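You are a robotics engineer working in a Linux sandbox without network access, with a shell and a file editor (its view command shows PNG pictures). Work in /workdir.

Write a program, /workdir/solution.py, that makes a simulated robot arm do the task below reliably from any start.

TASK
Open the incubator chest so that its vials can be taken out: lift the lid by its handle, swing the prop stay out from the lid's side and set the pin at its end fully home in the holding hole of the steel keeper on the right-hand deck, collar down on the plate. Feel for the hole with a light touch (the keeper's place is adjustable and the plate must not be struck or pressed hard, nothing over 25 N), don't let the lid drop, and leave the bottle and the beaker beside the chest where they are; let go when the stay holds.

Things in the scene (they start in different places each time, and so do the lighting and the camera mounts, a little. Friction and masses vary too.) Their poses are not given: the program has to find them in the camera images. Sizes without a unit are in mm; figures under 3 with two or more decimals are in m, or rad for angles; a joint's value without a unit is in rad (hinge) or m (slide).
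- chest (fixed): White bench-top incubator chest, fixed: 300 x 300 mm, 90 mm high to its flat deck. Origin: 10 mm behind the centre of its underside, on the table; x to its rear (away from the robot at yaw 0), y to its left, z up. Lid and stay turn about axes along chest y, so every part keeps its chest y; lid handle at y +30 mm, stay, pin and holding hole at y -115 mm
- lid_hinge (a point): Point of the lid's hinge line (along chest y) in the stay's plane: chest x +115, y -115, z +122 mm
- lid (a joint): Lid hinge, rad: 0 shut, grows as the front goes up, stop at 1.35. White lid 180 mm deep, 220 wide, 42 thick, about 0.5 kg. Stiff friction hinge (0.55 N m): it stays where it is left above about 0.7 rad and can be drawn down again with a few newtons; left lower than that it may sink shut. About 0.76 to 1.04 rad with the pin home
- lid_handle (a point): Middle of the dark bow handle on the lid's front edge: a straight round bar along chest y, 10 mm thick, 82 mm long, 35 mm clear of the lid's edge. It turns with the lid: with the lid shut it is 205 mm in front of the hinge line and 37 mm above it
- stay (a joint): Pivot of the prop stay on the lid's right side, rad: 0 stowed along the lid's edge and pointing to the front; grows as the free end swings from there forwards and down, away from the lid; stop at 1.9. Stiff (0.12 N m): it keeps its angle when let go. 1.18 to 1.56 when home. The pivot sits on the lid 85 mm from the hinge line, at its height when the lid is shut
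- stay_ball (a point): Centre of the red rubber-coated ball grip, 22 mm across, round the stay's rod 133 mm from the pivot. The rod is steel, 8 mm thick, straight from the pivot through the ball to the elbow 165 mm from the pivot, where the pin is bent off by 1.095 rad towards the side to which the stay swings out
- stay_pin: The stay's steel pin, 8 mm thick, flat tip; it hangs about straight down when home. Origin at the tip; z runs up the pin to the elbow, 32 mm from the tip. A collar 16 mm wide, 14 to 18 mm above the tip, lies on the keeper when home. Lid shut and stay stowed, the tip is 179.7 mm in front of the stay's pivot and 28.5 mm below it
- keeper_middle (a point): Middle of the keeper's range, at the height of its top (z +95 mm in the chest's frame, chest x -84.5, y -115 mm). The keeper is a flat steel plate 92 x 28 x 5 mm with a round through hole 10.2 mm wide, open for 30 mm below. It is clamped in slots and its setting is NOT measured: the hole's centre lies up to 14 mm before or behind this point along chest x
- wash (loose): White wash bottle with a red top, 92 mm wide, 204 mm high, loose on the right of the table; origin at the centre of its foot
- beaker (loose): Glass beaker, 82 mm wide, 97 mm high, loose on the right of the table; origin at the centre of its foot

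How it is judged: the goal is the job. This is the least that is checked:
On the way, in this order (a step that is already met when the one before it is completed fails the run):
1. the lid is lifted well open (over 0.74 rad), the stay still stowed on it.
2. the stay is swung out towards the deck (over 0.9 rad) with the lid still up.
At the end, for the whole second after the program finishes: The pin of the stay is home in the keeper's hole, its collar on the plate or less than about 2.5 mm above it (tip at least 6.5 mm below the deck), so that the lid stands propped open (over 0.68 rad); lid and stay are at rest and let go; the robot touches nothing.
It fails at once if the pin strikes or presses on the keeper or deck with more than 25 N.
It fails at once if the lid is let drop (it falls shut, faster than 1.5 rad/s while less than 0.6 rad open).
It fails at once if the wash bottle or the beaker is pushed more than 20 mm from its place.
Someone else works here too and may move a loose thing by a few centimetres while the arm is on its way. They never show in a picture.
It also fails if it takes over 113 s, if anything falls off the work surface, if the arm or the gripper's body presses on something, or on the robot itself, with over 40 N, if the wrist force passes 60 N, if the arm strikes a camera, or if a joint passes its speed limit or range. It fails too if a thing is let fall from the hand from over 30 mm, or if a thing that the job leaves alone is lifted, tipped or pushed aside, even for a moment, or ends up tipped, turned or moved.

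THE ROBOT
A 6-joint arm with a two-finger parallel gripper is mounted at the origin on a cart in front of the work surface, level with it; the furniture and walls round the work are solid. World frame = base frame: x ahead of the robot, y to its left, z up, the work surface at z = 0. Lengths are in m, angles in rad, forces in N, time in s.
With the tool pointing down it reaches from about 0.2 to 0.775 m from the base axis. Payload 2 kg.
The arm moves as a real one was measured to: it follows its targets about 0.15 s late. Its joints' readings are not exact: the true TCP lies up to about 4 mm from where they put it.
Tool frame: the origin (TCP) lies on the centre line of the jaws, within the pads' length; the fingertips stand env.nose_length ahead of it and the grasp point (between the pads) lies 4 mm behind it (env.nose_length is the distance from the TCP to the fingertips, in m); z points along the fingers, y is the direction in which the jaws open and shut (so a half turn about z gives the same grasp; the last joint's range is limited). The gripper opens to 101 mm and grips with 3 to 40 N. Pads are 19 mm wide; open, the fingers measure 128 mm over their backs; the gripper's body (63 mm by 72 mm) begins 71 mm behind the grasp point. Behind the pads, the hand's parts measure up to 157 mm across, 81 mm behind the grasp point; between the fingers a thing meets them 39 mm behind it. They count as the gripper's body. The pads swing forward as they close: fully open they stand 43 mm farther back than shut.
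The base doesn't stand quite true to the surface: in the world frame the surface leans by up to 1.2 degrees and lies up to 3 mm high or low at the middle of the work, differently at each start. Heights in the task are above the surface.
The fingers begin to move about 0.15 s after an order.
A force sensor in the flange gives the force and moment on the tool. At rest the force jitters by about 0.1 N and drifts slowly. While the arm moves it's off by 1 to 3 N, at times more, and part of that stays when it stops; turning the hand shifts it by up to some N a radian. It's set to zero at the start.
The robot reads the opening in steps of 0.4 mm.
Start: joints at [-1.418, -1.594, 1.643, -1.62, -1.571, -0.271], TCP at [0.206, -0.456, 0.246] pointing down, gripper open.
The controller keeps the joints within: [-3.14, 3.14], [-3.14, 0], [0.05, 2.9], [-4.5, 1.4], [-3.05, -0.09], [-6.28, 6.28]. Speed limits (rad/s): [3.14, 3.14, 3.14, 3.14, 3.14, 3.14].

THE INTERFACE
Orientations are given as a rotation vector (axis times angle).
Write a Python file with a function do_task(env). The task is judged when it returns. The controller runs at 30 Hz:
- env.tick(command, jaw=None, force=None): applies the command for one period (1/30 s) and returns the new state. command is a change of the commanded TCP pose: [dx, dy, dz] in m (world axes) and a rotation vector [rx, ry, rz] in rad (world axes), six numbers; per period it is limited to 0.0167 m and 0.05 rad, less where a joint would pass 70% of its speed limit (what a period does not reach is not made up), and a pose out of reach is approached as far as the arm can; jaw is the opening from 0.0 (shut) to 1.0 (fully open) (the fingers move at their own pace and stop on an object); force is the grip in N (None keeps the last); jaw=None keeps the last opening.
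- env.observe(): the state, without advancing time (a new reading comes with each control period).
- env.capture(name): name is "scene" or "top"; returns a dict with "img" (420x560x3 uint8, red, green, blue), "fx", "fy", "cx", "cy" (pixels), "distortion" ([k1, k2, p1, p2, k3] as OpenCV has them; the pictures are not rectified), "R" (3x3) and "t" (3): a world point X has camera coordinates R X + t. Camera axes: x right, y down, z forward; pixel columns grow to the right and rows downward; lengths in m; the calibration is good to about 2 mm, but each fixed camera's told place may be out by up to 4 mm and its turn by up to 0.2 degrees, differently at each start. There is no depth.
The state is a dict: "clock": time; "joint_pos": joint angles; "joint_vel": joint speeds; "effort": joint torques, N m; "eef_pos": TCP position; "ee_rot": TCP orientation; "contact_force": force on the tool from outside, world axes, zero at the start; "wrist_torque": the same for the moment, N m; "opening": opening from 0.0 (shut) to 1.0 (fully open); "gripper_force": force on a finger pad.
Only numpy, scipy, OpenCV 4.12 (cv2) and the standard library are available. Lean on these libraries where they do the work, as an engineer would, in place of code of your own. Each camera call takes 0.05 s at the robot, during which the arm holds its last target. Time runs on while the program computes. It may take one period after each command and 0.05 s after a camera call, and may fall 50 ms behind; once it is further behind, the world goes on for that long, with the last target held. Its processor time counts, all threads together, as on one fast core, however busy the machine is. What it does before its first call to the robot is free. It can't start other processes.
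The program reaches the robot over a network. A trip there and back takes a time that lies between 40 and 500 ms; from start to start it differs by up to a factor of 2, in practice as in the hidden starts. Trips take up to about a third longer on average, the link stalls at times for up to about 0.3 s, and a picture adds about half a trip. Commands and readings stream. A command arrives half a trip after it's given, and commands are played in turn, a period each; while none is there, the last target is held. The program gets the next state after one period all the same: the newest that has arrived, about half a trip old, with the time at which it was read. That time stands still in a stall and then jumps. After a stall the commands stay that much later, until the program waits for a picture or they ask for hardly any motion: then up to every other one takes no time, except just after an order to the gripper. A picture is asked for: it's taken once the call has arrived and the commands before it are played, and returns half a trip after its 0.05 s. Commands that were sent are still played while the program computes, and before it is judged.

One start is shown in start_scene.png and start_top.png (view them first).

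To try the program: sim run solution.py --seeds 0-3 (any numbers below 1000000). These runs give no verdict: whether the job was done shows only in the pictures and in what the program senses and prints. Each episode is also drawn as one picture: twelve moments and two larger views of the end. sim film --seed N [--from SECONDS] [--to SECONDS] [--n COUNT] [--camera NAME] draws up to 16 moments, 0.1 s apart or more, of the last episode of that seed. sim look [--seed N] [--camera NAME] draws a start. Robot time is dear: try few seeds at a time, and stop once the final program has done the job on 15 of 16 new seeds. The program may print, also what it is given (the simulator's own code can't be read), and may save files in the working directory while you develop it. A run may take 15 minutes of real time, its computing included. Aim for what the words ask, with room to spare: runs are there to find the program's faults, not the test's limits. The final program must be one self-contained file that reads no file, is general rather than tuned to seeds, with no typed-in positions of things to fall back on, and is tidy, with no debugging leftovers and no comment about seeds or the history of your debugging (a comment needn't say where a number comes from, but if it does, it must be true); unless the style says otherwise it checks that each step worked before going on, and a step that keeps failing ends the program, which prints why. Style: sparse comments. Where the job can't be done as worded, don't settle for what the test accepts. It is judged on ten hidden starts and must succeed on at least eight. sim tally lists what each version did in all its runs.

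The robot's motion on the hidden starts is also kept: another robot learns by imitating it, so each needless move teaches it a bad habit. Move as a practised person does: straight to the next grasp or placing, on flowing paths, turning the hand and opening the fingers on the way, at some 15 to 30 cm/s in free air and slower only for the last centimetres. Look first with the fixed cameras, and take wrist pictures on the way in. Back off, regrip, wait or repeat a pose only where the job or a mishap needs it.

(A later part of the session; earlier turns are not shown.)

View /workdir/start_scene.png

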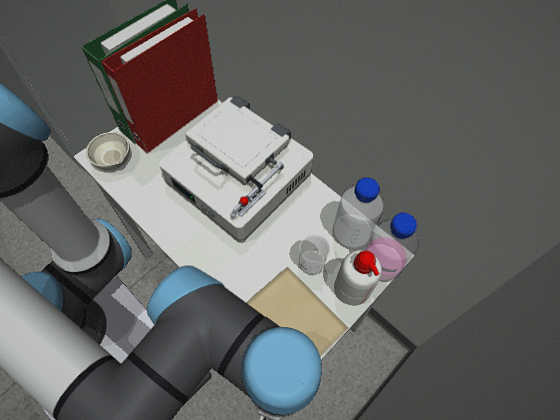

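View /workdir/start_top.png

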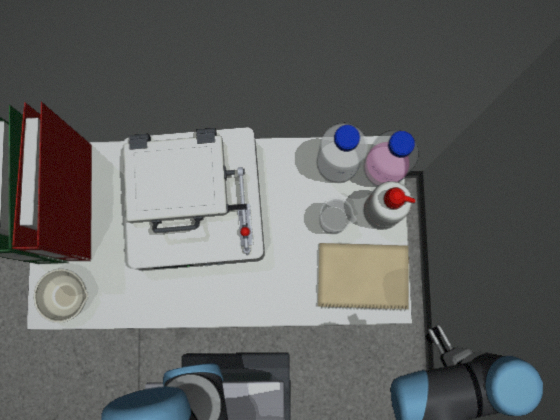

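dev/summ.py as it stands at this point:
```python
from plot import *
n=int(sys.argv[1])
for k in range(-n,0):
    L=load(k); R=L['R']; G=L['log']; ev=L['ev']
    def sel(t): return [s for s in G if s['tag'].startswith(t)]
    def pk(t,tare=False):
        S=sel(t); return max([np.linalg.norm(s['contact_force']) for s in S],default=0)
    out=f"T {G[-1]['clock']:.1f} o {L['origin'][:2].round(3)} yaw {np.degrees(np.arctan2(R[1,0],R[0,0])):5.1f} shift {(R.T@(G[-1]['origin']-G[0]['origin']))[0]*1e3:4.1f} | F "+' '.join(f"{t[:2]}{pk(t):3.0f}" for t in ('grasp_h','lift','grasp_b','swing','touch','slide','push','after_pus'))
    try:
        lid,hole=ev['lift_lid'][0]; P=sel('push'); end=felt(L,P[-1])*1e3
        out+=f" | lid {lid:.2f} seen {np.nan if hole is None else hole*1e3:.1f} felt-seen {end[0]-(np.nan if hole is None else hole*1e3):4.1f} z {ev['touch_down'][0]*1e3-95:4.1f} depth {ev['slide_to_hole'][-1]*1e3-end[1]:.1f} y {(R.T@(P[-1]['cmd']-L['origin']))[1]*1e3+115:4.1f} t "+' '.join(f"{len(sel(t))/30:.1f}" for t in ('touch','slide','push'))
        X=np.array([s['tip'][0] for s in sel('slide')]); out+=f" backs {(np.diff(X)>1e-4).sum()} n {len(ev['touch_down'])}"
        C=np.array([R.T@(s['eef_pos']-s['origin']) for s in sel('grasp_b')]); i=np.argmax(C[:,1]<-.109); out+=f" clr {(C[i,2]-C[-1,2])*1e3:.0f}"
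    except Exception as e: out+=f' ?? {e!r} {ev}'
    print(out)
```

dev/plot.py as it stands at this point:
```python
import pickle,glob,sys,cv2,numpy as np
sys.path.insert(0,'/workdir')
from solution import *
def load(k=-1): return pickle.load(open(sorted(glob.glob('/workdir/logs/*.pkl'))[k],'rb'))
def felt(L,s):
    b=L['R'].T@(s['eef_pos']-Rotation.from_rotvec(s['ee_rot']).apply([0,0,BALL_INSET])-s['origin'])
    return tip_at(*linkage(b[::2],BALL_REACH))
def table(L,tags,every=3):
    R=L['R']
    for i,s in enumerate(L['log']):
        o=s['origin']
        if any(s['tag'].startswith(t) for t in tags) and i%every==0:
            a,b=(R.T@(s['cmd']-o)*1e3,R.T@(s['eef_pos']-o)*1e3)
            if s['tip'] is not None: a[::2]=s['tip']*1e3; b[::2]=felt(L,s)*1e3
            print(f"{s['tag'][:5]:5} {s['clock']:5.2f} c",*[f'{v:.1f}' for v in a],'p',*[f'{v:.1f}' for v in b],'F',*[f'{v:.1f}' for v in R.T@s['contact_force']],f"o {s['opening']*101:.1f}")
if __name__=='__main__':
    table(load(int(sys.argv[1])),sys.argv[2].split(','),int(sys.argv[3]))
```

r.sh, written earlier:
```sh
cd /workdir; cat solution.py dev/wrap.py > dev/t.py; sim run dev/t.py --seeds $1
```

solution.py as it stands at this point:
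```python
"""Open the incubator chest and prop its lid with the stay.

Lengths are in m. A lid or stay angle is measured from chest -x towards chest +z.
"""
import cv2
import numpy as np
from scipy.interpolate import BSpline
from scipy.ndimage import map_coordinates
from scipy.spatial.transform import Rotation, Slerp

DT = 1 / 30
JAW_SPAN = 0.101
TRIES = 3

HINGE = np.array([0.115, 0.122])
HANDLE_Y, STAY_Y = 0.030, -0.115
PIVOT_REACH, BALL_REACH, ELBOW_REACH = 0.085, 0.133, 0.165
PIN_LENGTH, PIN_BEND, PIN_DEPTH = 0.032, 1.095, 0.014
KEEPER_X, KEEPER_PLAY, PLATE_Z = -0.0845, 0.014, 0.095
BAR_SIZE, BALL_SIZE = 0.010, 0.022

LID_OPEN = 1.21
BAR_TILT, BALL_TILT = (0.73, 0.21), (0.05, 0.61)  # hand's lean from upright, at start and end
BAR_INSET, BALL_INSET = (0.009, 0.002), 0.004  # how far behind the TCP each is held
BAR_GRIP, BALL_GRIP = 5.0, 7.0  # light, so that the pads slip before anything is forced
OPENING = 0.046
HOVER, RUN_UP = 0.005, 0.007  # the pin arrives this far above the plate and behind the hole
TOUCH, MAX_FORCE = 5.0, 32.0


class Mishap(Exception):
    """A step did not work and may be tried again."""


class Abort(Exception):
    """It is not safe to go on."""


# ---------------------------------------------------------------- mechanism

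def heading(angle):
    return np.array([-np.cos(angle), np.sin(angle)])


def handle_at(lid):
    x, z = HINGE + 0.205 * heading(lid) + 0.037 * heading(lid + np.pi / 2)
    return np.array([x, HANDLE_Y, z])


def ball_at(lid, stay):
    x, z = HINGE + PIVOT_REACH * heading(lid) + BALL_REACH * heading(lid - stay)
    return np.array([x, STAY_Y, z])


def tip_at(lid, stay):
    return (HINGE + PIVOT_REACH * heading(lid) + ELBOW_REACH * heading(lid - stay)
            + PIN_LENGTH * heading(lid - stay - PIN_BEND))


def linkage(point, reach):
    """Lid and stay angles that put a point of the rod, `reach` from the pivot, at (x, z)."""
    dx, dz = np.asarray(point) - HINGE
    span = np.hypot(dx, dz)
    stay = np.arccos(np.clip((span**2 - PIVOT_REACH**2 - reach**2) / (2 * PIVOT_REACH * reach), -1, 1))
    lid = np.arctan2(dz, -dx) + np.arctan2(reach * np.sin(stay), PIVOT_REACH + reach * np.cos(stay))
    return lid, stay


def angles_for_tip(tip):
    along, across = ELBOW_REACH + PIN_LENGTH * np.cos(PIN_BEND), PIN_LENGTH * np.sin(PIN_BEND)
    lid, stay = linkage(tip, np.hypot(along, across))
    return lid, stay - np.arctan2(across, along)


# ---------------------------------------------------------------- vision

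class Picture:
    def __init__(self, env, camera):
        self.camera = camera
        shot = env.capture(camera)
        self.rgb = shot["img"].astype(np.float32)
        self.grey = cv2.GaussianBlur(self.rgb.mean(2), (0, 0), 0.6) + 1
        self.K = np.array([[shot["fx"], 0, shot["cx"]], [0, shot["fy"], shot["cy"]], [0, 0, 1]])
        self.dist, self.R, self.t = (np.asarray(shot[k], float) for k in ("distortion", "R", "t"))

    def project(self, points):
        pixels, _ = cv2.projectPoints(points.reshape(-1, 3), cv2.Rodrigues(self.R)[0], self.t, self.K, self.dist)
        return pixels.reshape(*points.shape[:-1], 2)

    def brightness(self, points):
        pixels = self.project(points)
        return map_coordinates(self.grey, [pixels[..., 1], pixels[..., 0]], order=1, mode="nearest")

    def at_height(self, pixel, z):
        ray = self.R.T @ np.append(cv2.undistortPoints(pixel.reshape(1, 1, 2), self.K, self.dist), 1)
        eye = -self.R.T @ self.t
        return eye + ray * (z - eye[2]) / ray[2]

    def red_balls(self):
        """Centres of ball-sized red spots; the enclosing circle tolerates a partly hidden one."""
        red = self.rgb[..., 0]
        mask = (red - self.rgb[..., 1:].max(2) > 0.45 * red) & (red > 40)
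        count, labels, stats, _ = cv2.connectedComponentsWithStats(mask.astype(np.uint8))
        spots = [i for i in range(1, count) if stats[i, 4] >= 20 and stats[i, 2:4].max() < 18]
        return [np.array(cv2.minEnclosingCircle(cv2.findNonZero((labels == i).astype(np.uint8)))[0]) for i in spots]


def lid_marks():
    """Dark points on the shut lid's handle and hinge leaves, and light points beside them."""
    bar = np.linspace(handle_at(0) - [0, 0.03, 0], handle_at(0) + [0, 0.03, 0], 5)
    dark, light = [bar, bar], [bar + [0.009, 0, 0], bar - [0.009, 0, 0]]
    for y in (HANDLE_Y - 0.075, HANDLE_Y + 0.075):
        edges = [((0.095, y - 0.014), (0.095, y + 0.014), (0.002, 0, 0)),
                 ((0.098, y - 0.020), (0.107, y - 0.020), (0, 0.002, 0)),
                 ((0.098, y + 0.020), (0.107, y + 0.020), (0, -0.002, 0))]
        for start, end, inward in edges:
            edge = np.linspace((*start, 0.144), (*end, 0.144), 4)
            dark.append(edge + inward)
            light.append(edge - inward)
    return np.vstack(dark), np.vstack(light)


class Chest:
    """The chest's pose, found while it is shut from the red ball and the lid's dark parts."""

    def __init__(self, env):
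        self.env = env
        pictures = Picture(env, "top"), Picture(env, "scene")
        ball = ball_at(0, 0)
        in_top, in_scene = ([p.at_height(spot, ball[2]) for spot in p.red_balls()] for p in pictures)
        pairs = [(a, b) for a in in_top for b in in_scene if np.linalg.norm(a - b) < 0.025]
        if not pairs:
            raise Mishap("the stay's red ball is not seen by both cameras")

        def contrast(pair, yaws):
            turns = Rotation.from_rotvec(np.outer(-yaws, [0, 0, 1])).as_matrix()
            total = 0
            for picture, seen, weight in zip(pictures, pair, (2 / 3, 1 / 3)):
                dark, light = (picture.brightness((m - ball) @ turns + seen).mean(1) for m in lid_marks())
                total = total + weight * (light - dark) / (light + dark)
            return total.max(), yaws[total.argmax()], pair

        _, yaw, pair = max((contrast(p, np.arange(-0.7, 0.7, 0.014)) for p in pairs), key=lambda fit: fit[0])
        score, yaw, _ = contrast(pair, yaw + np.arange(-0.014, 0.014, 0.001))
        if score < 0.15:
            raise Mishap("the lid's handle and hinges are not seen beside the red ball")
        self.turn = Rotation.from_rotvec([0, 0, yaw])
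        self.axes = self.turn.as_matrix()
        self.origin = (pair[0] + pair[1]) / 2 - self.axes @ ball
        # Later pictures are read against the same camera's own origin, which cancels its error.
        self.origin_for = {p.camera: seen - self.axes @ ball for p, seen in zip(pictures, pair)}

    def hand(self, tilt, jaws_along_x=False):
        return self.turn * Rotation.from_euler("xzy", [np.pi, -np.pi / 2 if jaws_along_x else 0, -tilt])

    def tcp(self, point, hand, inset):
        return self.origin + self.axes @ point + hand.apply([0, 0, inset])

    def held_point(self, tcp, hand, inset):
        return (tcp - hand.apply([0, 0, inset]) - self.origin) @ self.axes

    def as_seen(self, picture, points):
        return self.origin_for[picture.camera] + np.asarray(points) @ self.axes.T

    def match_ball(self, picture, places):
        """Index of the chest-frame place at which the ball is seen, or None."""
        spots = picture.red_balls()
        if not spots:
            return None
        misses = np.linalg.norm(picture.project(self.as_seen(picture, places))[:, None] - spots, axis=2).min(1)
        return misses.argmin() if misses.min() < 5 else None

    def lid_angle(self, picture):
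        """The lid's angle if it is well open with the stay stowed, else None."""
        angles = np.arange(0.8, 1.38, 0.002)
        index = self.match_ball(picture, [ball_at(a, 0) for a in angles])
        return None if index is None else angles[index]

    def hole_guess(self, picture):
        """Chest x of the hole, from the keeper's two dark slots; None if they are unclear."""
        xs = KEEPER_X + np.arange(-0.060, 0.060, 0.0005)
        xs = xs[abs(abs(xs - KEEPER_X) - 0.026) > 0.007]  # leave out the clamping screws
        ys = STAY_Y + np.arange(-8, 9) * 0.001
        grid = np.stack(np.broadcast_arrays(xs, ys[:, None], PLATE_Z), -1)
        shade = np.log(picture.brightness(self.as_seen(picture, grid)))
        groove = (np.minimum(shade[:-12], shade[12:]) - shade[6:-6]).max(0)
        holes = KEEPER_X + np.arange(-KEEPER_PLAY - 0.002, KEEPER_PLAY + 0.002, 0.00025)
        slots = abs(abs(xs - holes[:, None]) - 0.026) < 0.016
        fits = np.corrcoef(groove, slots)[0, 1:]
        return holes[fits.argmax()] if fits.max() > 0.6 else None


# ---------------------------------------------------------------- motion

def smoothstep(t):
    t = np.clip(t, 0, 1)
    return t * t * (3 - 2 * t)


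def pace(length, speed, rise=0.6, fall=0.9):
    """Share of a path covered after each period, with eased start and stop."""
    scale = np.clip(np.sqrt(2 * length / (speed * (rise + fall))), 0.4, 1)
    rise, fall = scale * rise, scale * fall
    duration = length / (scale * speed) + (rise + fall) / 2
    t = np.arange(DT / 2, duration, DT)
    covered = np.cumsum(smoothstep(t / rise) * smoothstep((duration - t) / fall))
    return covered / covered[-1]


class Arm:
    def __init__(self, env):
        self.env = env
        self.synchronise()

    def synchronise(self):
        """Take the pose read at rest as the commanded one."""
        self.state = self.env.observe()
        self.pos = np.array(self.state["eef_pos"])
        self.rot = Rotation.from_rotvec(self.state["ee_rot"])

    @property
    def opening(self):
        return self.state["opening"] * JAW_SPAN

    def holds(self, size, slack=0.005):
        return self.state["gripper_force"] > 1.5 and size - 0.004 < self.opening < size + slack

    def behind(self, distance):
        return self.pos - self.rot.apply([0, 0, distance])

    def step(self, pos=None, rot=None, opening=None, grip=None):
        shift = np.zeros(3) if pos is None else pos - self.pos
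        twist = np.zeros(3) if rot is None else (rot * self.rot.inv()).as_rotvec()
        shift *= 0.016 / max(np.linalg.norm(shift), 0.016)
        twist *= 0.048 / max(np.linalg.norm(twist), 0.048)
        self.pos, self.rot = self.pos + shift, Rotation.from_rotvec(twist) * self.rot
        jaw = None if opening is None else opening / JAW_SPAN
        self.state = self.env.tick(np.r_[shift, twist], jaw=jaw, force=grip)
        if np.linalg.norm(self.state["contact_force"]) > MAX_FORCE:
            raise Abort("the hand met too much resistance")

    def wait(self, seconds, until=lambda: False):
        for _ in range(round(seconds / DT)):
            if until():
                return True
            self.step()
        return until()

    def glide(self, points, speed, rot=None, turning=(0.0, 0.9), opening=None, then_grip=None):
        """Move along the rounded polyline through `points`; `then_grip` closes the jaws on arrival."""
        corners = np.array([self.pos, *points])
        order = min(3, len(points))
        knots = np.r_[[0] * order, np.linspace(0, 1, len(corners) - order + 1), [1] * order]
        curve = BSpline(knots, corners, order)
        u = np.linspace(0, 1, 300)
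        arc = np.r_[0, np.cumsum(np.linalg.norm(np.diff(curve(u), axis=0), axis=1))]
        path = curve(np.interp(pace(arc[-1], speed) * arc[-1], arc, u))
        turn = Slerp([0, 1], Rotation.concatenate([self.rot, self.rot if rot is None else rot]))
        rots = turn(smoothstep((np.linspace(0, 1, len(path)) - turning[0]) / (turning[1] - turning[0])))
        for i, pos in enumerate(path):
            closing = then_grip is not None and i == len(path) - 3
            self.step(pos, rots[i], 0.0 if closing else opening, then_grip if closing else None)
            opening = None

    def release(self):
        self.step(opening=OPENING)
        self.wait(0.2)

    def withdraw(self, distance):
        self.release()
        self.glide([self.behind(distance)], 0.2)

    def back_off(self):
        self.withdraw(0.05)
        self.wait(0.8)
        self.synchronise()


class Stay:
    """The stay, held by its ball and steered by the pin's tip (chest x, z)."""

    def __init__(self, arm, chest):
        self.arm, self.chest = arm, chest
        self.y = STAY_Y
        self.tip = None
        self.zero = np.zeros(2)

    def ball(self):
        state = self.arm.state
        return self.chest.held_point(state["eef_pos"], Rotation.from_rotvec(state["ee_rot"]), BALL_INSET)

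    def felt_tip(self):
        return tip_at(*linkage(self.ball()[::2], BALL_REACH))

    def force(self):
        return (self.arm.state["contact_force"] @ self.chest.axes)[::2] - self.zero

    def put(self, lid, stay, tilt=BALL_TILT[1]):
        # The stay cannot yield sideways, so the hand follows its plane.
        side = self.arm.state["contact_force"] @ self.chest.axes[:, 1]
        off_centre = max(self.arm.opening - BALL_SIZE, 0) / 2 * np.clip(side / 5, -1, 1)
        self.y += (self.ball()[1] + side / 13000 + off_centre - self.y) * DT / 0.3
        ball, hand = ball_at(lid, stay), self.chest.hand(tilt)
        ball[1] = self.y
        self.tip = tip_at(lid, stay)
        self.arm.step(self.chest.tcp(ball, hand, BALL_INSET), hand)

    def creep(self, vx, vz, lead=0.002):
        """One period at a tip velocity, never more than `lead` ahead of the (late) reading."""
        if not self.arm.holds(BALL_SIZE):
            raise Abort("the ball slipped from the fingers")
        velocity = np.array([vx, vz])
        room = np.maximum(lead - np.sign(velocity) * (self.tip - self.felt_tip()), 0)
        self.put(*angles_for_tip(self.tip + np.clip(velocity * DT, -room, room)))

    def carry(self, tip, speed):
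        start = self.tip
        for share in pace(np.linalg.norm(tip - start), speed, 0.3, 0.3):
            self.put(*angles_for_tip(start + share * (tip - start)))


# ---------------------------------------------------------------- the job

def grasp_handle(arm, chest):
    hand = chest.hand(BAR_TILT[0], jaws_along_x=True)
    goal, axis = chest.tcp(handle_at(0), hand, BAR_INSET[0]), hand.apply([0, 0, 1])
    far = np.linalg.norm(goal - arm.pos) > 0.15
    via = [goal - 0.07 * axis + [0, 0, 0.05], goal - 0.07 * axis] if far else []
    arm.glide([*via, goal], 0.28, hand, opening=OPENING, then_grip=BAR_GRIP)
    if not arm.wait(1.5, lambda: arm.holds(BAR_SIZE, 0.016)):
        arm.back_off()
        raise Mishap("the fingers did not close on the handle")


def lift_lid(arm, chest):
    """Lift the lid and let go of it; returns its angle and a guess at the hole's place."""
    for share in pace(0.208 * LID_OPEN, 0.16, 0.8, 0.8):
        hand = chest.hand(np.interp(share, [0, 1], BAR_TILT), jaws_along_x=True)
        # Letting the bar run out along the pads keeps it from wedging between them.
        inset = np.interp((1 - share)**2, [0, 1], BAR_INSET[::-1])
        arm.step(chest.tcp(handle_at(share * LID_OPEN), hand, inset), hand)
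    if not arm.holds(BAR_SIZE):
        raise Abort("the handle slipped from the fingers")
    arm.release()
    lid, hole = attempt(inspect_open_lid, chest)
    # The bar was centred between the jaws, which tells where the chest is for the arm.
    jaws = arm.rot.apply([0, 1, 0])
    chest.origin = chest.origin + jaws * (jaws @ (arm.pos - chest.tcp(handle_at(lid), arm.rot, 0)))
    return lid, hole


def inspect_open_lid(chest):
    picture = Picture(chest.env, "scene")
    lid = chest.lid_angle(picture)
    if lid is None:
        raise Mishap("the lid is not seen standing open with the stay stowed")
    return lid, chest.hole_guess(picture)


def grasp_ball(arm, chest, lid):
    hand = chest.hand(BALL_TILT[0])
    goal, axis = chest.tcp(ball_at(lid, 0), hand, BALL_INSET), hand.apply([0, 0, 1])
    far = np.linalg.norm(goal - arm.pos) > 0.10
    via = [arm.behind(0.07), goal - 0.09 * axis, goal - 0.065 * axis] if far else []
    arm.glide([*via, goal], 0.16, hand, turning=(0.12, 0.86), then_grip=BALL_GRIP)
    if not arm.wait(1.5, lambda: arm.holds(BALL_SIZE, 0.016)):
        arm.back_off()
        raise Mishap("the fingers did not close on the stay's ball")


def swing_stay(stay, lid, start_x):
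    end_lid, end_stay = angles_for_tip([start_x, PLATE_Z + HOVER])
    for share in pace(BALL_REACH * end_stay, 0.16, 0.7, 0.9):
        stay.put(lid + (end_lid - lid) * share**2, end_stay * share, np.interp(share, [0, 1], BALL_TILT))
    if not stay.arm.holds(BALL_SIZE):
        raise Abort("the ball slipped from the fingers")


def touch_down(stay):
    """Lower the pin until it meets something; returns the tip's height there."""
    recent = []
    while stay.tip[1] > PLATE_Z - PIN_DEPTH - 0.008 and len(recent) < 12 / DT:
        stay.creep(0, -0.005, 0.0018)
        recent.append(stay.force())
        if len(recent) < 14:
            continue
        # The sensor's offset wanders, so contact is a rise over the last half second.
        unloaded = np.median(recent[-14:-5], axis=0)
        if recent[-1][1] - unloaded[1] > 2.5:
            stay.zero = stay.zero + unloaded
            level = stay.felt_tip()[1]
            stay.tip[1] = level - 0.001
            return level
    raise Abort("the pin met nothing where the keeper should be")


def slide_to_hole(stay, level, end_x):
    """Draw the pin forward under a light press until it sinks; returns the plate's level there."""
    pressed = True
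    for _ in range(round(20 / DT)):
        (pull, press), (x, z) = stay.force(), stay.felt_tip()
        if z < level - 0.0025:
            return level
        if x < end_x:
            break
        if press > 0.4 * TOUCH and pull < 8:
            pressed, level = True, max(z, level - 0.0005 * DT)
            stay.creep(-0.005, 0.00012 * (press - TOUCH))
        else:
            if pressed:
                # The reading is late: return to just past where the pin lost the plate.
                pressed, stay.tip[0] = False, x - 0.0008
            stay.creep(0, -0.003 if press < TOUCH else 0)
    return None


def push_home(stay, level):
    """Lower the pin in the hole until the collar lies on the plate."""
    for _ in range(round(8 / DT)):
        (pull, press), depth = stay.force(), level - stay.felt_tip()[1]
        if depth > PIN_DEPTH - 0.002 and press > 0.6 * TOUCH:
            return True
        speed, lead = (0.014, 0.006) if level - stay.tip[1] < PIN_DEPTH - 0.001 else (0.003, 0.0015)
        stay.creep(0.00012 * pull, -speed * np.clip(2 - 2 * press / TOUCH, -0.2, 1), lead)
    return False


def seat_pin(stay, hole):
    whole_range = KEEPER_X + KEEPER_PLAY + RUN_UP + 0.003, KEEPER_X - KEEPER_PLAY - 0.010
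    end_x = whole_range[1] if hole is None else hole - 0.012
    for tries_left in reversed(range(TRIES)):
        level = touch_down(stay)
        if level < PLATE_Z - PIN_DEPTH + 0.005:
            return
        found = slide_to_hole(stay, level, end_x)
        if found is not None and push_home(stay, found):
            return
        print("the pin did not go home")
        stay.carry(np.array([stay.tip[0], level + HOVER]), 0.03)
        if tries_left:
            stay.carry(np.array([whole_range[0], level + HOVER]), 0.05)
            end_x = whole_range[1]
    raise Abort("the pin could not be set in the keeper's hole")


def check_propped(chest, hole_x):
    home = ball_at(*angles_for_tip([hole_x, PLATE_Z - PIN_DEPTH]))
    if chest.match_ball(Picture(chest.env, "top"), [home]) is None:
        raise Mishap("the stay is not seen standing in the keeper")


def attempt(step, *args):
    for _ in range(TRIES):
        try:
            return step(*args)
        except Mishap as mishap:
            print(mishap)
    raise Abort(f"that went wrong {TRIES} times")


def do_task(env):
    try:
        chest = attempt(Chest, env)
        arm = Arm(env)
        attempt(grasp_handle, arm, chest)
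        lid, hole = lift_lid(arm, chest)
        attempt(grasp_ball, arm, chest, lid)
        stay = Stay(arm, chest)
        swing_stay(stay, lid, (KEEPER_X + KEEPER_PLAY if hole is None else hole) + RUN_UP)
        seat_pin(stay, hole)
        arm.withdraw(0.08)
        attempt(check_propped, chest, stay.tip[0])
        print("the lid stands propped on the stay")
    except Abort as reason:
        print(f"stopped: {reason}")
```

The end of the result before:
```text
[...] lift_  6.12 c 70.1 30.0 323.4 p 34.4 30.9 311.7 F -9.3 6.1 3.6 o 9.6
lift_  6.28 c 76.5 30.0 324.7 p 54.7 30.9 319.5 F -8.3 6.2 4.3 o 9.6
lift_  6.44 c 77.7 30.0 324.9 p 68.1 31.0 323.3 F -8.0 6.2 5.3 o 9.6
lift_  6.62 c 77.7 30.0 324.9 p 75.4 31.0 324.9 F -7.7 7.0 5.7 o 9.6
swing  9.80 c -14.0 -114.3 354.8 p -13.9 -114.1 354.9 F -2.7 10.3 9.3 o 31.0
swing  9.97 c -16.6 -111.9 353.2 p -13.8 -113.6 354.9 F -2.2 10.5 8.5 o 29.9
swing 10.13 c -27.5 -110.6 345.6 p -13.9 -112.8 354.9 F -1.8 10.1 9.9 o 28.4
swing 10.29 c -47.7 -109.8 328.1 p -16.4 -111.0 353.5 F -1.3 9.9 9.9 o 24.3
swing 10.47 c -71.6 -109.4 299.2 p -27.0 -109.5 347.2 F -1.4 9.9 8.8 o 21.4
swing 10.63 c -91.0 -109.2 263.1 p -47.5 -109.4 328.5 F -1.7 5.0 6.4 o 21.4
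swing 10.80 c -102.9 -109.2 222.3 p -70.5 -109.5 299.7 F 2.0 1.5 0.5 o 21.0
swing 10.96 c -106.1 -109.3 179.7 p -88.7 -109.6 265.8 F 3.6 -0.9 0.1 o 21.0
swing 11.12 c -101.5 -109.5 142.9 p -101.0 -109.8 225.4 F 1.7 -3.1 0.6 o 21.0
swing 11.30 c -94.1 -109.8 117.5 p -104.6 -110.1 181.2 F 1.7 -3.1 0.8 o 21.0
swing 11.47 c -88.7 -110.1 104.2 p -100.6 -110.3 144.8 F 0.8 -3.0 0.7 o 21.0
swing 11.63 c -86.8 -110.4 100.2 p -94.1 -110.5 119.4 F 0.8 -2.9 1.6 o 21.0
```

```bash
cd /workdir; cat > dev/ed2.py <<'E'
s=open('/workdir/solution.py').read()
def R(a,b):
    global s
    assert s.count(a)==1,(s.count(a),a); s=s.replace(a,b)
R("LID_OPEN = 1.21","LID_OPEN = 1.23")
R("(0.05, 0.61)","(0.03, 0.61)")
R("(0.009, 0.002), 0.004","(0.010, 0.004), 0.004")
R("HOVER, RUN_UP = 0.005, 0.007","HOVER, RUN_UP = 0.007, 0.007")
a=s.index("def touch_down"); b=s.index("def push_home")
s=s[:a]+'''def touch_down(stay):
    """Lower the pin until it meets something; returns the tip's height there."""
    forces = []
    while stay.tip[1] > PLATE_Z - PIN_DEPTH - 0.008 and len(forces) < 12 / DT:
        stay.creep(0, -0.006, 0.0018)
        forces.append(stay.force())
        if len(forces) < 14:
            continue
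        # The sensor's offset wanders, so contact is a rise over the recent readings.
        unloaded = np.median(forces[-20:-8], axis=0)
        if min(forces[-1][1], forces[-2][1]) - unloaded[1] > 0.7 * TOUCH:
            stay.zero = stay.zero + unloaded
            level = stay.felt_tip()[1]
            stay.tip[1] = level - 0.0014
            return level
    raise Abort("the pin met nothing where the keeper should be")


def slide_to_hole(stay, level, end_x):
    """Draw the pin forward under a light press until it sinks; returns the plate's level there."""
    sliding = True
    for _ in range(round(18 / DT)):
        (pull, press), (x, z) = stay.force(), stay.felt_tip()
        if z < level - 0.002:
            return level
        if x < end_x:
            break
        if press > (0.2 if sliding else 0.5) * TOUCH and pull < 9:
            sliding, level = True, max(z, level - 0.0005 * DT)
            stay.creep(-0.005, 0.0001 * (press - TOUCH), 0.0025)
        else:
            if sliding:
                # The reading is late: return to just past where the pin lost the plate.
                sliding, stay.tip[0] = False, x - 0.0008
            stay.creep(0, -0.004 if press < TOUCH else 0)
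    return None


'''+s[b:]
R("if level < PLATE_Z - PIN_DEPTH + 0.005:\n            return\n","if level < PLATE_Z - 0.008:  # it went straight in, down to the collar\n            return\n")
R("""        stay.carry(np.array([stay.tip[0], level + HOVER]), 0.03)
        if tries_left:
            stay.carry(np.array([whole_range[0], level + HOVER]), 0.05)
""","""        clear = max(level + 0.004, PLATE_Z + HOVER)
        stay.carry(np.array([stay.tip[0], clear]), 0.03)
        if tries_left:
            stay.carry(np.array([whole_range[0], clear]), 0.05)
""")
open('/workdir/solution.py','w').write(s)
E
python3 dev/ed2.py
cat solution.py > dev/probe.py; cat >> dev/probe.py <<'E'

def do_task(env):
    chest=Chest(env); arm=Arm(env); grasp_handle(arm,chest); lid,hole=lift_lid(arm,chest)
    hand = chest.hand(BALL_TILT[0])
    goal, axis = chest.tcp(ball_at(lid, 0), hand, BALL_INSET), hand.apply([0, 0, 1])
    arm.glide([arm.behind(0.07), goal - 0.09 * axis, goal - 0.065 * axis, goal],.16,hand,turning=(.12,.86),then_grip=3)
    arm.wait(1.2); st=Stay(arm,chest)
    for i in range(30): st.put(lid,0,BALL_TILT[0])
    arm.step(opening=.024); arm.wait(.8); f0=arm.state['contact_force']; p0=arm.pos
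    for i in range(150):
        arm.step(arm.pos+axis*.004*DT); f=arm.state['contact_force']-f0
        if i%8==0: print(round((arm.state['eef_pos']-p0)@axis*1e3,1),f.round(1),round(arm.opening*1e3,1))
        if np.linalg.norm(f)>5: print('contact',(arm.state['eef_pos']-p0)@axis*1e3,f); break
E
sim run dev/probe.py --seeds 3;  sh dev/r.sh 0,9,10 | grep -vE "drawn|printed|lift_lid"; python3 dev/summ.py 3
```

```text
seed 3: ran (18.81 s)
  peaks (forces smoothed over 0.04 s; joint_speed as a share of its limit): {'wrist_N': 17.93, 'joint_speed': 0.53}
  printed:
    -0.0 [-0.3 -0.1 -0.1] 24.0
    0.0 [-0.2  0.   0.2] 24.0
    0.9 [-0.4  0.1  0.1] 24.0
    2.0 [-0.4  0.1  0.1] 24.0
    3.0 [-0.2 -0.1  0.1] 24.0
    4.1 [-0.1  0.1  0.1] 24.0
    5.1 [-0.4  0.1  0.4] 24.0
    6.2 [-0.3  0.4  0.1] 24.0
    7.3 [-0.2 -0.   0.3] 24.0
    8.4 [-0.8  0.4  0.3] 24.0
    9.4 [-0.7 -0.1  0.1] 24.0
    10.5 [-0.5  0.   0.5] 24.0
    11.5 [-0.1 -0.2  0.2] 24.0
    12.6 [ 0.2 -0.   0.6] 24.0
    13.7 [-0.3 -0.   0.2] 24.0
    14.8 [-0.2 -0.1  0.4] 24.0
    15.8 [-0.3  0.2  0.4] 24.0
    16.9 [-0.5  0.1  0.1] 24.0
    18.0 [-0.2  0.5  0.3] 24.0
seed 3 drawn, picture: /workdir/pics/film_18_3.png
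1 run
seed 0: ran (20.57 s)
  peaks (forces smoothed over 0.04 s; joint_speed as a share of its limit): {'wrist_N': 20.44, 'joint_speed': 0.51}
    the lid stands propped on the stay
seed 9: ran (21.13 s)
  peaks (forces smoothed over 0.04 s; joint_speed as a share of its limit): {'wrist_N': 10.81, 'joint_speed': 0.5}
    the lid stands propped on the stay
seed 10: ran (20.93 s)
  peaks (forces smoothed over 0.04 s; joint_speed as a share of its limit): {'wrist_N': 14.13, 'joint_speed': 0.51}
    the lid stands propped on the stay
3 run
T 18.5 o [ 0.566 -0.005] yaw -10.5 shift  2.4 | F gr 13 li 19 gr 18 sw 14 to  4 sl  8 pu  3 af  8 | lid 1.22 seen -74.7 felt-seen  2.7 z  4.9 depth 13.9 y -1.4 t 1.4 1.8 1.9 backs 1 n 1 clr 60
T 18.8 o [ 0.586 -0.009] yaw  -7.8 shift  4.1 | F gr  7 li 16 gr 13 sw 14 to  6 sl 10 pu  6 af 10 | lid 1.21 seen -84.2 felt-seen  0.3 z  5.8 depth 14.0 y -3.1 t 1.1 2.4 1.8 backs 1 n 1 clr 59
T 19.1 o [0.579 0.001] yaw   5.4 shift  1.2 | F gr  8 li 11 gr  4 sw  4 to  7 sl 11 pu  6 af 11 | lid 1.22 seen -77.2 felt-seen -1.4 z  3.9 depth 13.7 y -2.4 t 1.6 2.5 1.8 backs 1 n 1 clr 60
```

```bash
cd /workdir; sed -i 's/(0.010, 0.004), 0.004/(0.010, 0.004), 0.006/; s/HOVER, RUN_UP = 0.007, 0.007/HOVER, RUN_UP = 0.009, 0.007/' solution.py
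for c in "None:3" "_h(s,p)-0.012:9" "_h(s,p)-0.0068:8"; do cat solution.py dev/wrap.py > dev/f.py; printf "_h=Chest.hole_guess\nChest.hole_guess=lambda s,p: ${c%:*}\n" >> dev/f.py; sim run dev/f.py --seeds ${c#*:} | grep -vE "drawn|printed|^1 run"; done; python3 dev/summ.py 3
```

```text
seed 3: ran (27.84 s)
  peaks (forces smoothed over 0.04 s; joint_speed as a share of its limit): {'wrist_N': 17.93, 'joint_speed': 0.53}
    the lid stands propped on the stay
    [ 0.535 -0.011  0.001] 1.4 {'lift_lid': [(np.float64(1.2160000000000004), None)], 'touch_down': [np.float64(0.0925394856782818)], 'slide_to_hole': [np.float64(0.09172783225108083)], 'push_home': [True]}
seed 9: ran (51.57 s)
  peaks (forces smoothed over 0.04 s; joint_speed as a share of its limit): {'wrist_N': 19.7, 'joint_speed': 0.5}
    the pin did not go home
    the pin did not go home
    the pin did not go home
    stopped: the pin could not be set in the keeper's hole
    [0.579 0.001 0.   ] 5.4 {'lift_lid': [(np.float64(1.2240000000000004), np.float64(-0.08924999999999998))], 'touch_down': [np.float64(0.09885925422911748), np.float64(0.10053122874251515), np.float64(0.10108183906245477)], 'push_home': [False]}
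seed 8: ran (21.43 s)
  peaks (forces smoothed over 0.04 s; joint_speed as a share of its limit): {'wrist_N': 11.46, 'joint_speed': 0.54}
    the lid stands propped on the stay
    [0.552 0.068 0.001] 5.5 {'lift_lid': [(np.float64(1.2180000000000004), np.float64(-0.08054999999999998))], 'touch_down': [np.float64(0.09746199019061702)], 'slide_to_hole': [np.float64(0.09733467501023607)], 'push_home': [True]}
T 25.8 o [ 0.535 -0.011] yaw   1.4 shift  2.8 | F gr  9 li 18 gr 15 sw 14 to  6 sl 10 pu  5 af 11 | lid 1.22 seen nan felt-seen  nan z -2.5 depth 13.9 y  2.5 t 4.1 6.6 1.7 backs 1 n 1 clr 59
T 49.9 o [0.579 0.001] yaw   5.4 shift  1.2 | F gr  8 li 11 gr  4 sw  4 to 13 sl 11 pu 22 af 22 | lid 1.22 seen -89.2 felt-seen 30.4 z  3.9 depth 3.7 y -2.0 t 3.9 23.2 8.0 backs 2 n 3 clr 60
T 19.3 o [0.552 0.068] yaw   5.5 shift  2.4 | F gr  8 li 14 gr  6 sw 15 to 10 sl 12 pu  9 af 11 | lid 1.22 seen -80.5 felt-seen  6.1 z  2.5 depth 13.7 y  0.3 t 2.7 1.1 1.9 backs 1 n 1 clr 60
```

```bash
cd /workdir; python3 dev/plot.py -2 touch,slide,push,after 9 | cut -c1-90 | sed -n 18,165p
```

```bash
cd /workdir; python3 dev/plot.py -3 swing,touch 6;python3 dev/plot.py -1 swing,touch,slide 4
```

```text
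slide 17.07 c -98.4 -117.3 97.8 p -96.1 -117.5 99.3 F 4.5 2.1 7.9 o 21.0
slide 17.37 c -99.9 -117.4 97.9 p -97.6 -117.5 99.3 F 4.7 2.0 7.8 o 21.0
slide 17.67 c -101.4 -117.4 97.9 p -99.1 -117.6 99.4 F 4.5 2.3 8.3 o 21.0
slide 17.97 c -102.9 -117.4 98.0 p -100.6 -117.6 99.4 F 4.4 2.6 8.5 o 21.0
after 18.27 c -103.7 -117.4 98.7 p -102.1 -117.6 99.4 F 4.6 2.2 8.2 o 21.0
after 18.57 c -103.7 -117.4 103.9 p -103.2 -117.5 99.8 F 4.0 1.8 2.4 o 21.0
after 18.87 c -99.4 -117.4 104.0 p -104.2 -117.5 102.7 F -6.8 1.8 -3.0 o 21.0
after 19.17 c -84.5 -117.4 104.0 p -100.6 -117.5 102.4 F -15.4 1.5 -3.8 o 21.0
after 19.47 c -69.5 -117.3 104.0 p -86.4 -117.4 102.4 F -13.2 2.6 -3.3 o 21.0
after 19.77 c -60.5 -117.2 104.0 p -71.3 -117.3 102.4 F -12.2 2.7 -3.1 o 21.0
touch 20.07 c -60.5 -117.1 102.4 p -61.7 -117.2 102.5 F -11.2 2.5 -3.6 o 21.0
touch 20.37 c -60.5 -117.0 100.6 p -60.9 -117.2 101.5 F -8.4 1.9 -1.9 o 21.0
touch 20.67 c -60.5 -117.1 98.8 p -60.6 -117.2 100.5 F -3.0 1.3 0.8 o 21.0
slide 20.96 c -61.3 -117.1 98.9 p -60.4 -117.2 99.7 F 2.0 1.0 2.2 o 21.0
slide 21.27 c -61.3 -117.1 98.2 p -61.0 -117.2 99.6 F 3.7 1.4 1.7 o 21.0
slide 21.57 c -61.3 -117.1 97.4 p -61.0 -117.2 99.0 F 3.2 1.6 3.1 o 21.0
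slide 21.87 c -61.3 -117.1 97.4 p -61.0 -117.2 98.8 F 0.6 3.0 7.8 o 21.0
slide 22.17 c -61.3 -117.0 97.4 p -60.9 -117.2 98.8 F 0.4 2.8 7.9 o 21.0
slide 22.47 c -61.3 -117.0 97.4 p -60.9 -117.2 98.8 F 0.7 3.0 7.9 o 21.0
slide 22.77 c -61.3 -117.0 97.4 p -60.9 -117.2 98.8 F 1.1 2.8 7.9 o 21.0
slide 23.07 c -61.3 -116.9 97.4 p -60.9 -117.2 98.8 F 1.0 2.6 7.6 o 21.0
slide 23.37 c -61.3 -116.9 97.4 p -60.9 -117.1 98.8 F 1.3 2.6 7.5 o 21.0
slide 23.67 c -61.3 -116.9 97.4 p -60.9 -117.2 98.8 F 1.2 2.7 7.6 o 21.0
slide 23.97 c -61.3 -116.9 97.4 p -60.9 -117.1 98.8 F 1.2 2.6 7.5 o 21.0
slide 24.27 c -61.3 -116.9 97.4 p -60.9 -117.1 98.8 F 1.3 2.6 7.6 o 21.0
slide 24.57 c -61.3 -116.9 97.4 p -60.9 -117.1 98.8 F 1.2 2.6 7.7 o 21.0
slide 24.87 c -61.3 -116.9 97.4 p -60.9 -117.2 98.8 F 1.3 2.7 7.6 o 21.0
slide 25.17 c -61.3 -117.0 97.4 p -60.9 -117.2 98.8 F 1.1 2.5 7.6 o 21.0
slide 25.47 c -61.3 -117.0 97.4 p -60.9 -117.2 98.8 F 1.2 2.6 7.6 o 21.0
slide 25.77 c -61.3 -117.0 97.4 p -60.9 -117.2 98.8 F 1.0 2.6 7.7 o 21.0
slide 26.07 c -61.3 -117.0 97.4 p -60.9 -117.2 98.8 F 1.0 2.5 7.7 o 21.0
slide 26.37 c -61.3 -117.0 97.4 p -60.9 -117.2 98.8 F 1.0 2.6 7.6 o 21.0
slide 26.67 c -61.3 -117.0 97.4 p -60.9 -117.2 98.8 F 0.9 2.5 7.6 o 21.0
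slide 26.97 c -61.3 -117.0 97.4 p -60.9 -117.2 98.8 F 1.2 2.6 7.7 o 21.0
slide 27.27 c -61.3 -117.0 97.4 p -60.9 -117.2 98.8 F 0.9 2.6 7.8 o 21.0
slide 27.57 c -61.3 -117.0 97.4 p -60.9 -117.2 98.8 F 1.0 2.6 7.7 o 21.0
slide 27.87 c -61.3 -117.0 97.4 p -60.9 -117.2 98.8 F 1.1 2.7 7.5 o 21.0
slide 28.17 c -61.3 -117.0 97.4 p -60.9 -117.2 98.8 F 1.1 2.8 7.9 o 21.0
slide 28.47 c -61.3 -117.0 97.4 p -60.9 -117.2 98.8 F 1.0 2.7 7.6 o 21.0
slide 28.77 c -61.3 -117.0 97.4 p -60.9 -117.2 98.8 F 0.9 2.7 7.7 o 21.0
slide 29.07 c -61.3 -117.0 97.4 p -60.9 -117.2 98.8 F 1.0 2.6 7.8 o 21.0
slide 29.36 c -61.3 -117.0 97.4 p -60.9 -117.2 98.8 F 1.1 2.7 7.7 o 21.0
slide 29.67 c -61.3 -117.0 97.4 p -60.9 -117.2 98.8 F 0.9 2.6 7.6 o 21.0
slide 29.97 c -61.3 -117.0 97.4 p -60.9 -117.2 98.8 F 1.0 2.7 7.6 o 21.0
slide 30.26 c -61.3 -117.0 97.4 p -60.9 -117.2 98.8 F 1.0 2.8 7.6 o 21.0
slide 30.57 c -61.3 -117.0 97.4 p -60.9 -117.2 98.8 F 0.8 2.7 7.6 o 21.0
slide 30.87 c -61.3 -117.0 97.4 p -60.9 -117.2 98.8 F 1.0 2.6 7.7 o 21.0
slide 31.17 c -61.3 -117.0 97.4 p -60.9 -117.2 98.8 F 0.9 2.7 7.6 o 21.0
slide 31.47 c -61.3 -117.0 97.4 p -60.9 -117.2 98.8 F 1.0 2.8 7.8 o 21.0
slide 31.77 c -61.3 -117.0 97.4 p -60.9 -117.2 98.8 F 1.0 2.6 7.8 o 21.0
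slide 32.07 c -61.3 -117.0 97.4 p -60.9 -117.2 98.8 F 1.0 2.5 7.7 o 21.0
slide 32.36 c -61.3 -117.0 97.4 p -60.9 -117.2 98.8 F 1.0 2.6 7.5 o 21.0
slide 32.67 c -61.3 -117.0 97.4 p -60.9 -117.2 98.8 F 1.0 2.6 7.7 o 21.0
slide 32.97 c -61.3 -117.0 97.4 p -60.9 -117.2 98.8 F 1.2 2.6 7.7 o 21.0
slide 33.27 c -61.3 -117.0 97.4 p -60.9 -117.2 98.8 F 1.1 2.7 7.4 o 21.0
slide 33.57 c -61.3 -117.0 97.4 p -60.9 -117.2 98.8 F 0.9 2.5 7.7 o 21.0
slide 33.87 c -61.3 -117.0 97.4 p -60.9 -117.2 98.8 F 0.9 2.4 7.5 o 21.0
slide 34.17 c -61.3 -117.0 97.4 p -60.9 -117.2 98.8 F 0.8 2.6 7.6 o 21.0
slide 34.47 c -61.3 -117.0 97.4 p -60.9 -117.2 98.8 F 1.1 2.5 7.6 o 21.0
slide 34.77 c -61.3 -117.0 97.4 p -60.9 -117.2 98.8 F 1.0 2.8 7.7 o 21.0
slide 35.07 c -61.3 -117.0 97.4 p -60.9 -117.2 98.8 F 0.9 2.7 7.6 o 21.0
slide 35.37 c -61.3 -117.0 97.4 p -60.9 -117.2 98.8 F 1.0 2.3 7.7 o 21.0
slide 35.67 c -61.3 -117.0 97.4 p -60.9 -117.2 98.8 F 1.1 2.6 7.5 o 21.0
slide 35.97 c -61.3 -117.0 97.4 p -60.9 -117.2 98.8 F 0.8 2.8 7.5 o 21.0
slide 36.27 c -61.3 -117.0 97.4 p -60.9 -117.2 98.8 F 1.1 2.8 7.5 o 21.0
slide 36.45 c -61.3 -117.0 97.4 p -60.9 -117.2 98.8 F 0.8 2.5 7.7 o 21.0
slide 36.87 c -61.3 -117.0 97.4 p -60.9 -117.2 98.8 F 1.1 2.6 7.7 o 21.0
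slide 37.17 c -61.3 -117.0 97.4 p -60.9 -117.2 98.8 F 0.8 2.7 7.5 o 21.0
slide 37.47 c -61.3 -117.0 97.4 p -60.9 -117.2 98.8 F 1.1 2.6 7.4 o 21.0
slide 37.77 c -61.3 -117.0 97.4 p -60.9 -117.2 98.8 F 1.0 2.6 7.5 o 21.0
slide 38.07 c -61.3 -117.0 97.4 p -60.9 -117.2 98.8 F 1.0 2.5 7.7 o 21.0
slide 38.37 c -61.3 -117.0 97.4 p -60.9 -117.2 98.8 F 0.8 2.7 7.5 o 21.0
slide 38.67 c -61.3 -117.0 97.4 p -60.9 -117.2 98.8 F 0.9 2.7 7.6 o 21.0
after 38.97 c -61.3 -117.0 101.8 p -60.9 -117.2 98.8 F 1.2 2.6 7.3 o 21.0
after 39.26 c -61.0 -117.0 104.5 p -61.5 -117.1 100.6 F -5.8 0.8 -3.2 o 21.0
touch 39.57 c -60.5 -117.0 103.3 p -61.6 -117.1 103.0 F -11.1 1.5 -3.7 o 21.0
touch 39.87 c -60.5 -117.0 101.5 p -61.0 -117.2 102.4 F -8.4 1.5 -2.4 o 21.0
touch 40.17 c -60.5 -117.0 99.7 p -60.6 -117.2 101.4 F -3.5 1.2 0.2 o 21.0
slide 40.47 c -61.2 -117.1 99.5 p -60.4 -117.2 100.4 F 1.0 1.4 2.5 o 21.0
slide 40.77 c -61.2 -117.1 98.7 p -60.9 -117.2 100.3 F 4.0 1.3 1.6 o 21.0
slide 41.07 c -61.2 -117.1 97.7 p -61.0 -117.2 99.5 F 3.9 1.1 1.8 o 21.0
push_ 41.37 c -61.0 -117.1 97.6 p -60.9 -117.2 98.9 F 1.3 2.1 6.6 o 21.0
push_ 41.67 c -60.7 -117.0 98.4 p -60.7 -117.2 98.8 F -2.2 3.5 8.4 o 21.0
push_ 41.96 c -60.5 -117.0 99.3 p -60.6 -117.2 99.0 F -4.2 2.5 5.3 o 21.0
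push_ 42.27 c -60.3 -117.0 100.0 p -60.6 -117.1 99.2 F -4.9 1.8 1.5 o 21.0
push_ 42.57 c -60.1 -117.0 96.7 p -60.6 -117.1 99.3 F -5.9 1.6 -0.4 o 21.0
push_ 42.87 c -60.2 -117.0 96.6 p -60.1 -117.3 98.3 F -11.3 5.0 15.8 o 21.0
push_ 43.17 c -60.2 -116.9 97.4 p -60.0 -117.3 98.1 F -8.7 4.2 14.1 o 21.0
push_ 43.47 c -60.1 -116.9 98.3 p -60.1 -117.2 98.4 F -5.0 2.9 8.0 o 21.0
push_ 43.77 c -59.9 -117.0 99.1 p -60.2 -117.1 98.6 F -3.5 1.6 3.2 o 21.0
push_ 44.07 c -59.8 -117.0 98.0 p -60.1 -117.1 98.8 F -4.2 1.3 -0.6 o 21.0
push_ 44.37 c -59.6 -117.0 95.7 p -59.9 -117.3 98.4 F -11.6 3.6 9.7 o 21.0
push_ 44.67 c -59.7 -117.0 96.5 p -59.5 -117.3 97.5 F -11.0 4.9 16.8 o 21.0
push_ 44.97 c -59.7 -116.9 97.3 p -59.6 -117.2 97.8 F -6.2 3.7 10.9 o 21.0
push_ 45.27 c -59.6 -117.0 98.2 p -59.7 -117.2 98.0 F -3.9 2.2 5.7 o 21.0
push_ 45.57 c -59.4 -117.0 98.9 p -59.7 -117.1 98.2 F -4.1 1.7 1.8 o 21.0
push_ 45.87 c -59.2 -117.0 96.1 p -59.7 -117.1 98.3 F -5.6 1.6 -0.5 o 21.0
push_ 46.17 c -59.2 -117.0 95.8 p -59.3 -117.3 97.5 F -13.8 4.8 16.4 o 21.0
push_ 46.47 c -59.4 -116.9 96.6 p -59.1 -117.3 97.3 F -10.5 4.7 14.6 o 21.0
push_ 46.77 c -59.3 -116.9 97.5 p -59.3 -117.2 97.5 F -5.5 3.1 8.0 o 21.0
push_ 47.07 c -59.1 -117.0 98.3 p -59.3 -117.1 97.7 F -3.9 1.9 3.1 o 21.0
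push_ 47.37 c -59.0 -117.0 97.1 p -59.3 -117.1 97.9 F -4.0 1.3 -0.6 o 21.0
push_ 47.67 c -58.8 -117.0 95.0 p -59.1 -117.3 97.5 F -12.2 3.6 10.7 o 21.0
push_ 47.97 c -59.0 -117.0 95.9 p -58.7 -117.3 96.8 F -11.6 5.0 16.7 o 21.0
push_ 48.27 c -59.0 -116.9 96.7 p -58.9 -117.2 97.0 F -6.5 3.3 10.1 o 21.0
push_ 48.57 c -58.8 -117.0 97.5 p -59.0 -117.2 97.2 F -4.1 2.1 5.0 o 21.0
push_ 48.87 c -58.7 -117.0 97.9 p -59.0 -117.1 97.4 F -4.3 1.5 0.9 o 21.0
push_ 49.17 c -58.5 -117.0 94.4 p -58.9 -117.1 97.4 F -6.9 1.9 1.3 o 21.0
after 49.47 c -58.5 -117.0 97.7 p -58.4 -117.3 96.4 F -11.6 5.1 16.9 o 21.0
after 49.77 c -58.5 -116.9 104.8 p -58.7 -117.1 97.3 F -4.7 0.9 -2.9 o 21.0
```

```text
swing  9.94 c -5.2 -113.9 359.4 p -3.4 -113.6 360.4 F -3.9 10.6 6.5 o 22.9
swing 10.14 c -17.4 -113.1 351.7 p -3.4 -113.5 360.4 F -4.2 10.4 6.8 o 22.5
swing 10.34 c -41.9 -112.7 331.5 p -5.3 -112.8 359.4 F -3.6 7.7 7.4 o 21.4
swing 10.54 c -68.1 -112.5 298.7 p -16.6 -112.6 353.4 F -3.1 5.2 7.8 o 21.4
swing 10.73 c -86.1 -112.4 260.2 p -40.3 -112.6 333.2 F -2.7 3.5 4.4 o 21.4
swing 10.94 c -94.4 -112.4 218.9 p -67.1 -112.6 299.7 F -4.2 1.8 3.2 o 21.4
swing 11.14 c -92.7 -112.4 177.1 p -85.2 -112.6 261.1 F -5.4 1.1 1.8 o 21.4
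swing 11.34 c -82.9 -112.5 140.9 p -93.7 -112.6 219.5 F -7.7 1.4 2.3 o 21.4
swing 11.53 c -71.7 -112.5 117.2 p -92.5 -112.6 179.2 F -9.3 2.5 0.6 o 21.4
swing 11.74 c -65.0 -112.5 106.2 p -83.0 -112.6 141.4 F -6.8 2.7 -1.8 o 21.4
swing 11.94 c -63.5 -112.4 104.0 p -72.4 -112.5 117.8 F -5.1 1.8 -1.5 o 21.4
touch 12.14 c -63.5 -112.4 104.0 p -65.8 -112.4 106.6 F -4.6 0.8 -1.5 o 21.4
touch 12.34 c -63.5 -112.4 103.1 p -63.9 -112.4 103.8 F -4.8 -0.1 -1.4 o 21.4
touch 12.54 c -63.5 -112.4 101.9 p -63.7 -112.4 103.4 F -4.0 0.3 -1.0 o 21.4
touch 12.74 c -63.5 -112.4 101.1 p -63.5 -112.4 102.8 F -0.9 0.2 0.4 o 21.4
touch 12.94 c -63.5 -112.4 100.4 p -63.3 -112.4 102.0 F 1.6 0.3 1.1 o 21.4
touch 13.14 c -63.5 -112.4 99.7 p -63.3 -112.4 101.4 F 2.4 0.3 0.8 o 21.4
touch 13.34 c -63.5 -112.4 99.0 p -63.3 -112.4 100.7 F 3.3 0.0 0.9 o 21.0
touch 13.54 c -63.5 -112.4 98.5 p -63.2 -112.4 100.1 F 4.2 0.1 0.4 o 21.0
touch 13.74 c -63.5 -112.4 97.8 p -63.2 -112.4 99.5 F 4.3 -0.1 0.8 o 21.0
touch 13.93 c -63.5 -112.4 97.2 p -63.2 -112.4 98.9 F 4.2 0.1 0.8 o 21.0
touch 14.13 c -63.5 -112.4 96.6 p -63.2 -112.4 98.3 F 4.1 0.2 0.7 o 21.0
touch 14.34 c -63.5 -112.4 96.0 p -63.2 -112.4 97.6 F 4.4 0.3 0.7 o 21.0
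touch 14.53 c -63.5 -112.4 95.3 p -63.2 -112.4 97.1 F 4.1 0.1 0.8 o 21.0
touch 14.74 c -63.5 -112.4 94.7 p -63.2 -112.4 96.4 F 3.8 0.3 0.7 o 21.0
touch 14.94 c -63.5 -112.4 94.1 p -63.2 -112.4 95.8 F 4.0 0.1 0.6 o 21.0
touch 15.14 c -63.5 -112.4 93.5 p -63.2 -112.4 95.2 F 4.0 -0.0 0.8 o 21.0
touch 15.34 c -63.5 -112.4 92.8 p -63.2 -112.4 94.5 F 3.9 -0.1 1.0 o 21.0
touch 15.53 c -63.5 -112.4 92.2 p -63.2 -112.4 93.9 F 4.3 -0.2 0.7 o 21.0
touch 15.74 c -63.5 -112.4 91.6 p -63.2 -112.4 93.3 F 4.7 0.0 0.8 o 21.0
touch 15.94 c -63.5 -112.4 91.0 p -63.2 -112.4 92.7 F 4.2 -0.0 1.9 o 21.0
swing 10.35 c -4.0 -114.4 360.1 p -3.0 -113.7 360.6 F 3.6 9.1 6.1 o 21.4
swing 10.48 c -9.0 -113.8 357.1 p -3.0 -113.7 360.6 F 3.3 8.9 5.8 o 21.4
swing 10.62 c -20.4 -113.5 349.6 p -3.2 -113.5 360.5 F 4.4 7.5 6.5 o 21.4
swing 10.75 c -37.3 -113.3 335.9 p -5.6 -113.4 359.3 F 4.8 4.9 6.2 o 21.4
swing 10.88 c -56.5 -113.2 315.5 p -12.2 -113.3 355.8 F 4.6 3.6 6.4 o 21.4
swing 11.01 c -73.5 -113.2 290.8 p -26.0 -113.4 345.9 F 4.2 2.3 5.9 o 21.4
swing 11.15 c -86.4 -113.2 263.3 p -45.1 -113.5 328.3 F 3.3 1.4 5.2 o 21.4
swing 11.28 c -94.7 -113.3 233.9 p -63.2 -113.6 306.0 F 4.4 0.1 4.7 o 21.4
swing 11.42 c -98.3 -113.5 203.4 p -78.3 -113.7 280.0 F 6.0 -1.4 1.2 o 21.4
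swing 11.54 c -96.8 -113.7 173.2 p -88.6 -113.8 253.4 F 8.4 -2.6 0.9 o 21.0
swing 11.68 c -91.5 -113.8 146.9 p -95.5 -114.0 221.6 F 7.0 -2.6 1.4 o 21.0
swing 11.82 c -84.7 -114.0 126.8 p -96.9 -114.2 191.1 F 6.5 -2.8 1.9 o 21.0
swing 11.95 c -78.7 -114.1 113.6 p -93.8 -114.3 162.5 F 7.0 -2.0 1.8 o 21.0
swing 12.08 c -75.0 -114.2 106.6 p -88.1 -114.4 138.9 F 7.0 -1.1 0.8 o 21.0
swing 12.22 c -73.7 -114.3 104.2 p -81.9 -114.4 121.9 F 5.9 -1.0 1.8 o 21.0
touch 12.35 c -73.5 -114.4 104.0 p -77.2 -114.4 111.4 F 6.0 -0.8 2.9 o 21.0
touch 12.47 c -73.5 -114.4 104.0 p -74.7 -114.4 106.4 F 6.2 -1.3 2.7 o 21.0
touch 12.62 c -73.5 -114.5 103.4 p -73.7 -114.5 104.7 F 5.9 -1.0 2.4 o 21.0
touch 12.75 c -73.5 -114.5 102.6 p -73.5 -114.5 104.4 F 5.8 -0.7 2.6 o 21.0
touch 12.88 c -73.5 -114.5 102.5 p -73.4 -114.5 104.2 F 6.0 -0.5 2.7 o 21.0
touch 13.02 c -73.5 -114.5 101.9 p -73.4 -114.5 103.5 F 7.1 -0.6 2.2 o 21.0
touch 13.15 c -73.5 -114.5 101.4 p -73.4 -114.5 103.1 F 7.5 -0.1 2.4 o 21.0
touch 13.28 c -73.5 -114.5 101.0 p -73.3 -114.5 102.7 F 7.9 0.1 2.2 o 21.0
touch 13.41 c -73.5 -114.6 100.5 p -73.3 -114.5 102.2 F 8.5 -0.5 2.2 o 21.0
touch 13.55 c -73.5 -114.6 100.1 p -73.3 -114.5 101.8 F 9.3 -0.3 1.9 o 21.0
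touch 13.68 c -73.5 -114.6 99.7 p -73.3 -114.5 101.4 F 9.3 -0.1 2.1 o 21.0
touch 13.82 c -73.5 -114.6 99.2 p -73.3 -114.6 100.9 F 9.3 0.0 2.2 o 21.0
touch 13.95 c -73.5 -114.6 98.8 p -73.3 -114.6 100.5 F 9.2 0.3 2.0 o 21.0
touch 14.08 c -73.5 -114.6 98.4 p -73.3 -114.6 100.1 F 9.1 0.2 1.9 o 21.0
touch 14.22 c -73.5 -114.6 97.9 p -73.3 -114.6 99.6 F 9.5 -0.0 2.1 o 21.0
touch 14.35 c -73.5 -114.6 97.5 p -73.3 -114.6 99.2 F 9.1 -0.0 2.2 o 21.0
touch 14.48 c -73.5 -114.6 97.0 p -73.3 -114.6 98.7 F 9.5 -0.1 2.0 o 21.0
touch 14.62 c -73.5 -114.6 96.6 p -73.3 -114.6 98.3 F 9.6 -0.1 1.9 o 21.0
touch 14.75 c -73.5 -114.6 96.2 p -73.3 -114.6 97.9 F 9.4 -0.2 1.9 o 21.0
touch 14.88 c -73.5 -114.6 95.9 p -73.2 -114.6 97.6 F 8.0 0.1 4.2 o 21.0
touch 15.02 c -73.5 -114.6 95.7 p -73.2 -114.6 97.5 F 6.8 0.6 6.5 o 21.0
slide 15.15 c -74.2 -114.6 96.1 p -73.1 -114.6 97.3 F 6.1 0.9 8.6 o 21.0
slide 15.28 c -74.9 -114.6 96.1 p -73.1 -114.6 97.2 F 5.7 1.3 9.9 o 21.0
slide 15.42 c -75.5 -114.6 96.1 p -73.5 -114.6 97.4 F 10.3 0.5 6.5 o 21.0
slide 15.55 c -74.6 -114.6 95.8 p -74.3 -114.6 96.7 F 9.2 -0.0 2.0 o 21.0
slide 15.68 c -74.6 -114.6 95.3 p -75.0 -114.6 96.7 F 9.3 -0.1 1.8 o 21.0
slide 15.81 c -74.6 -114.6 94.8 p -74.9 -114.6 96.4 F 5.9 -0.0 2.3 o 21.0
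slide 15.95 c -74.6 -114.6 94.2 p -74.6 -114.6 95.8 F 6.1 0.2 2.7 o 21.0
slide 16.08 c -74.6 -114.6 93.7 p -74.5 -114.6 95.3 F 6.3 -0.2 2.1 o 21.0
```

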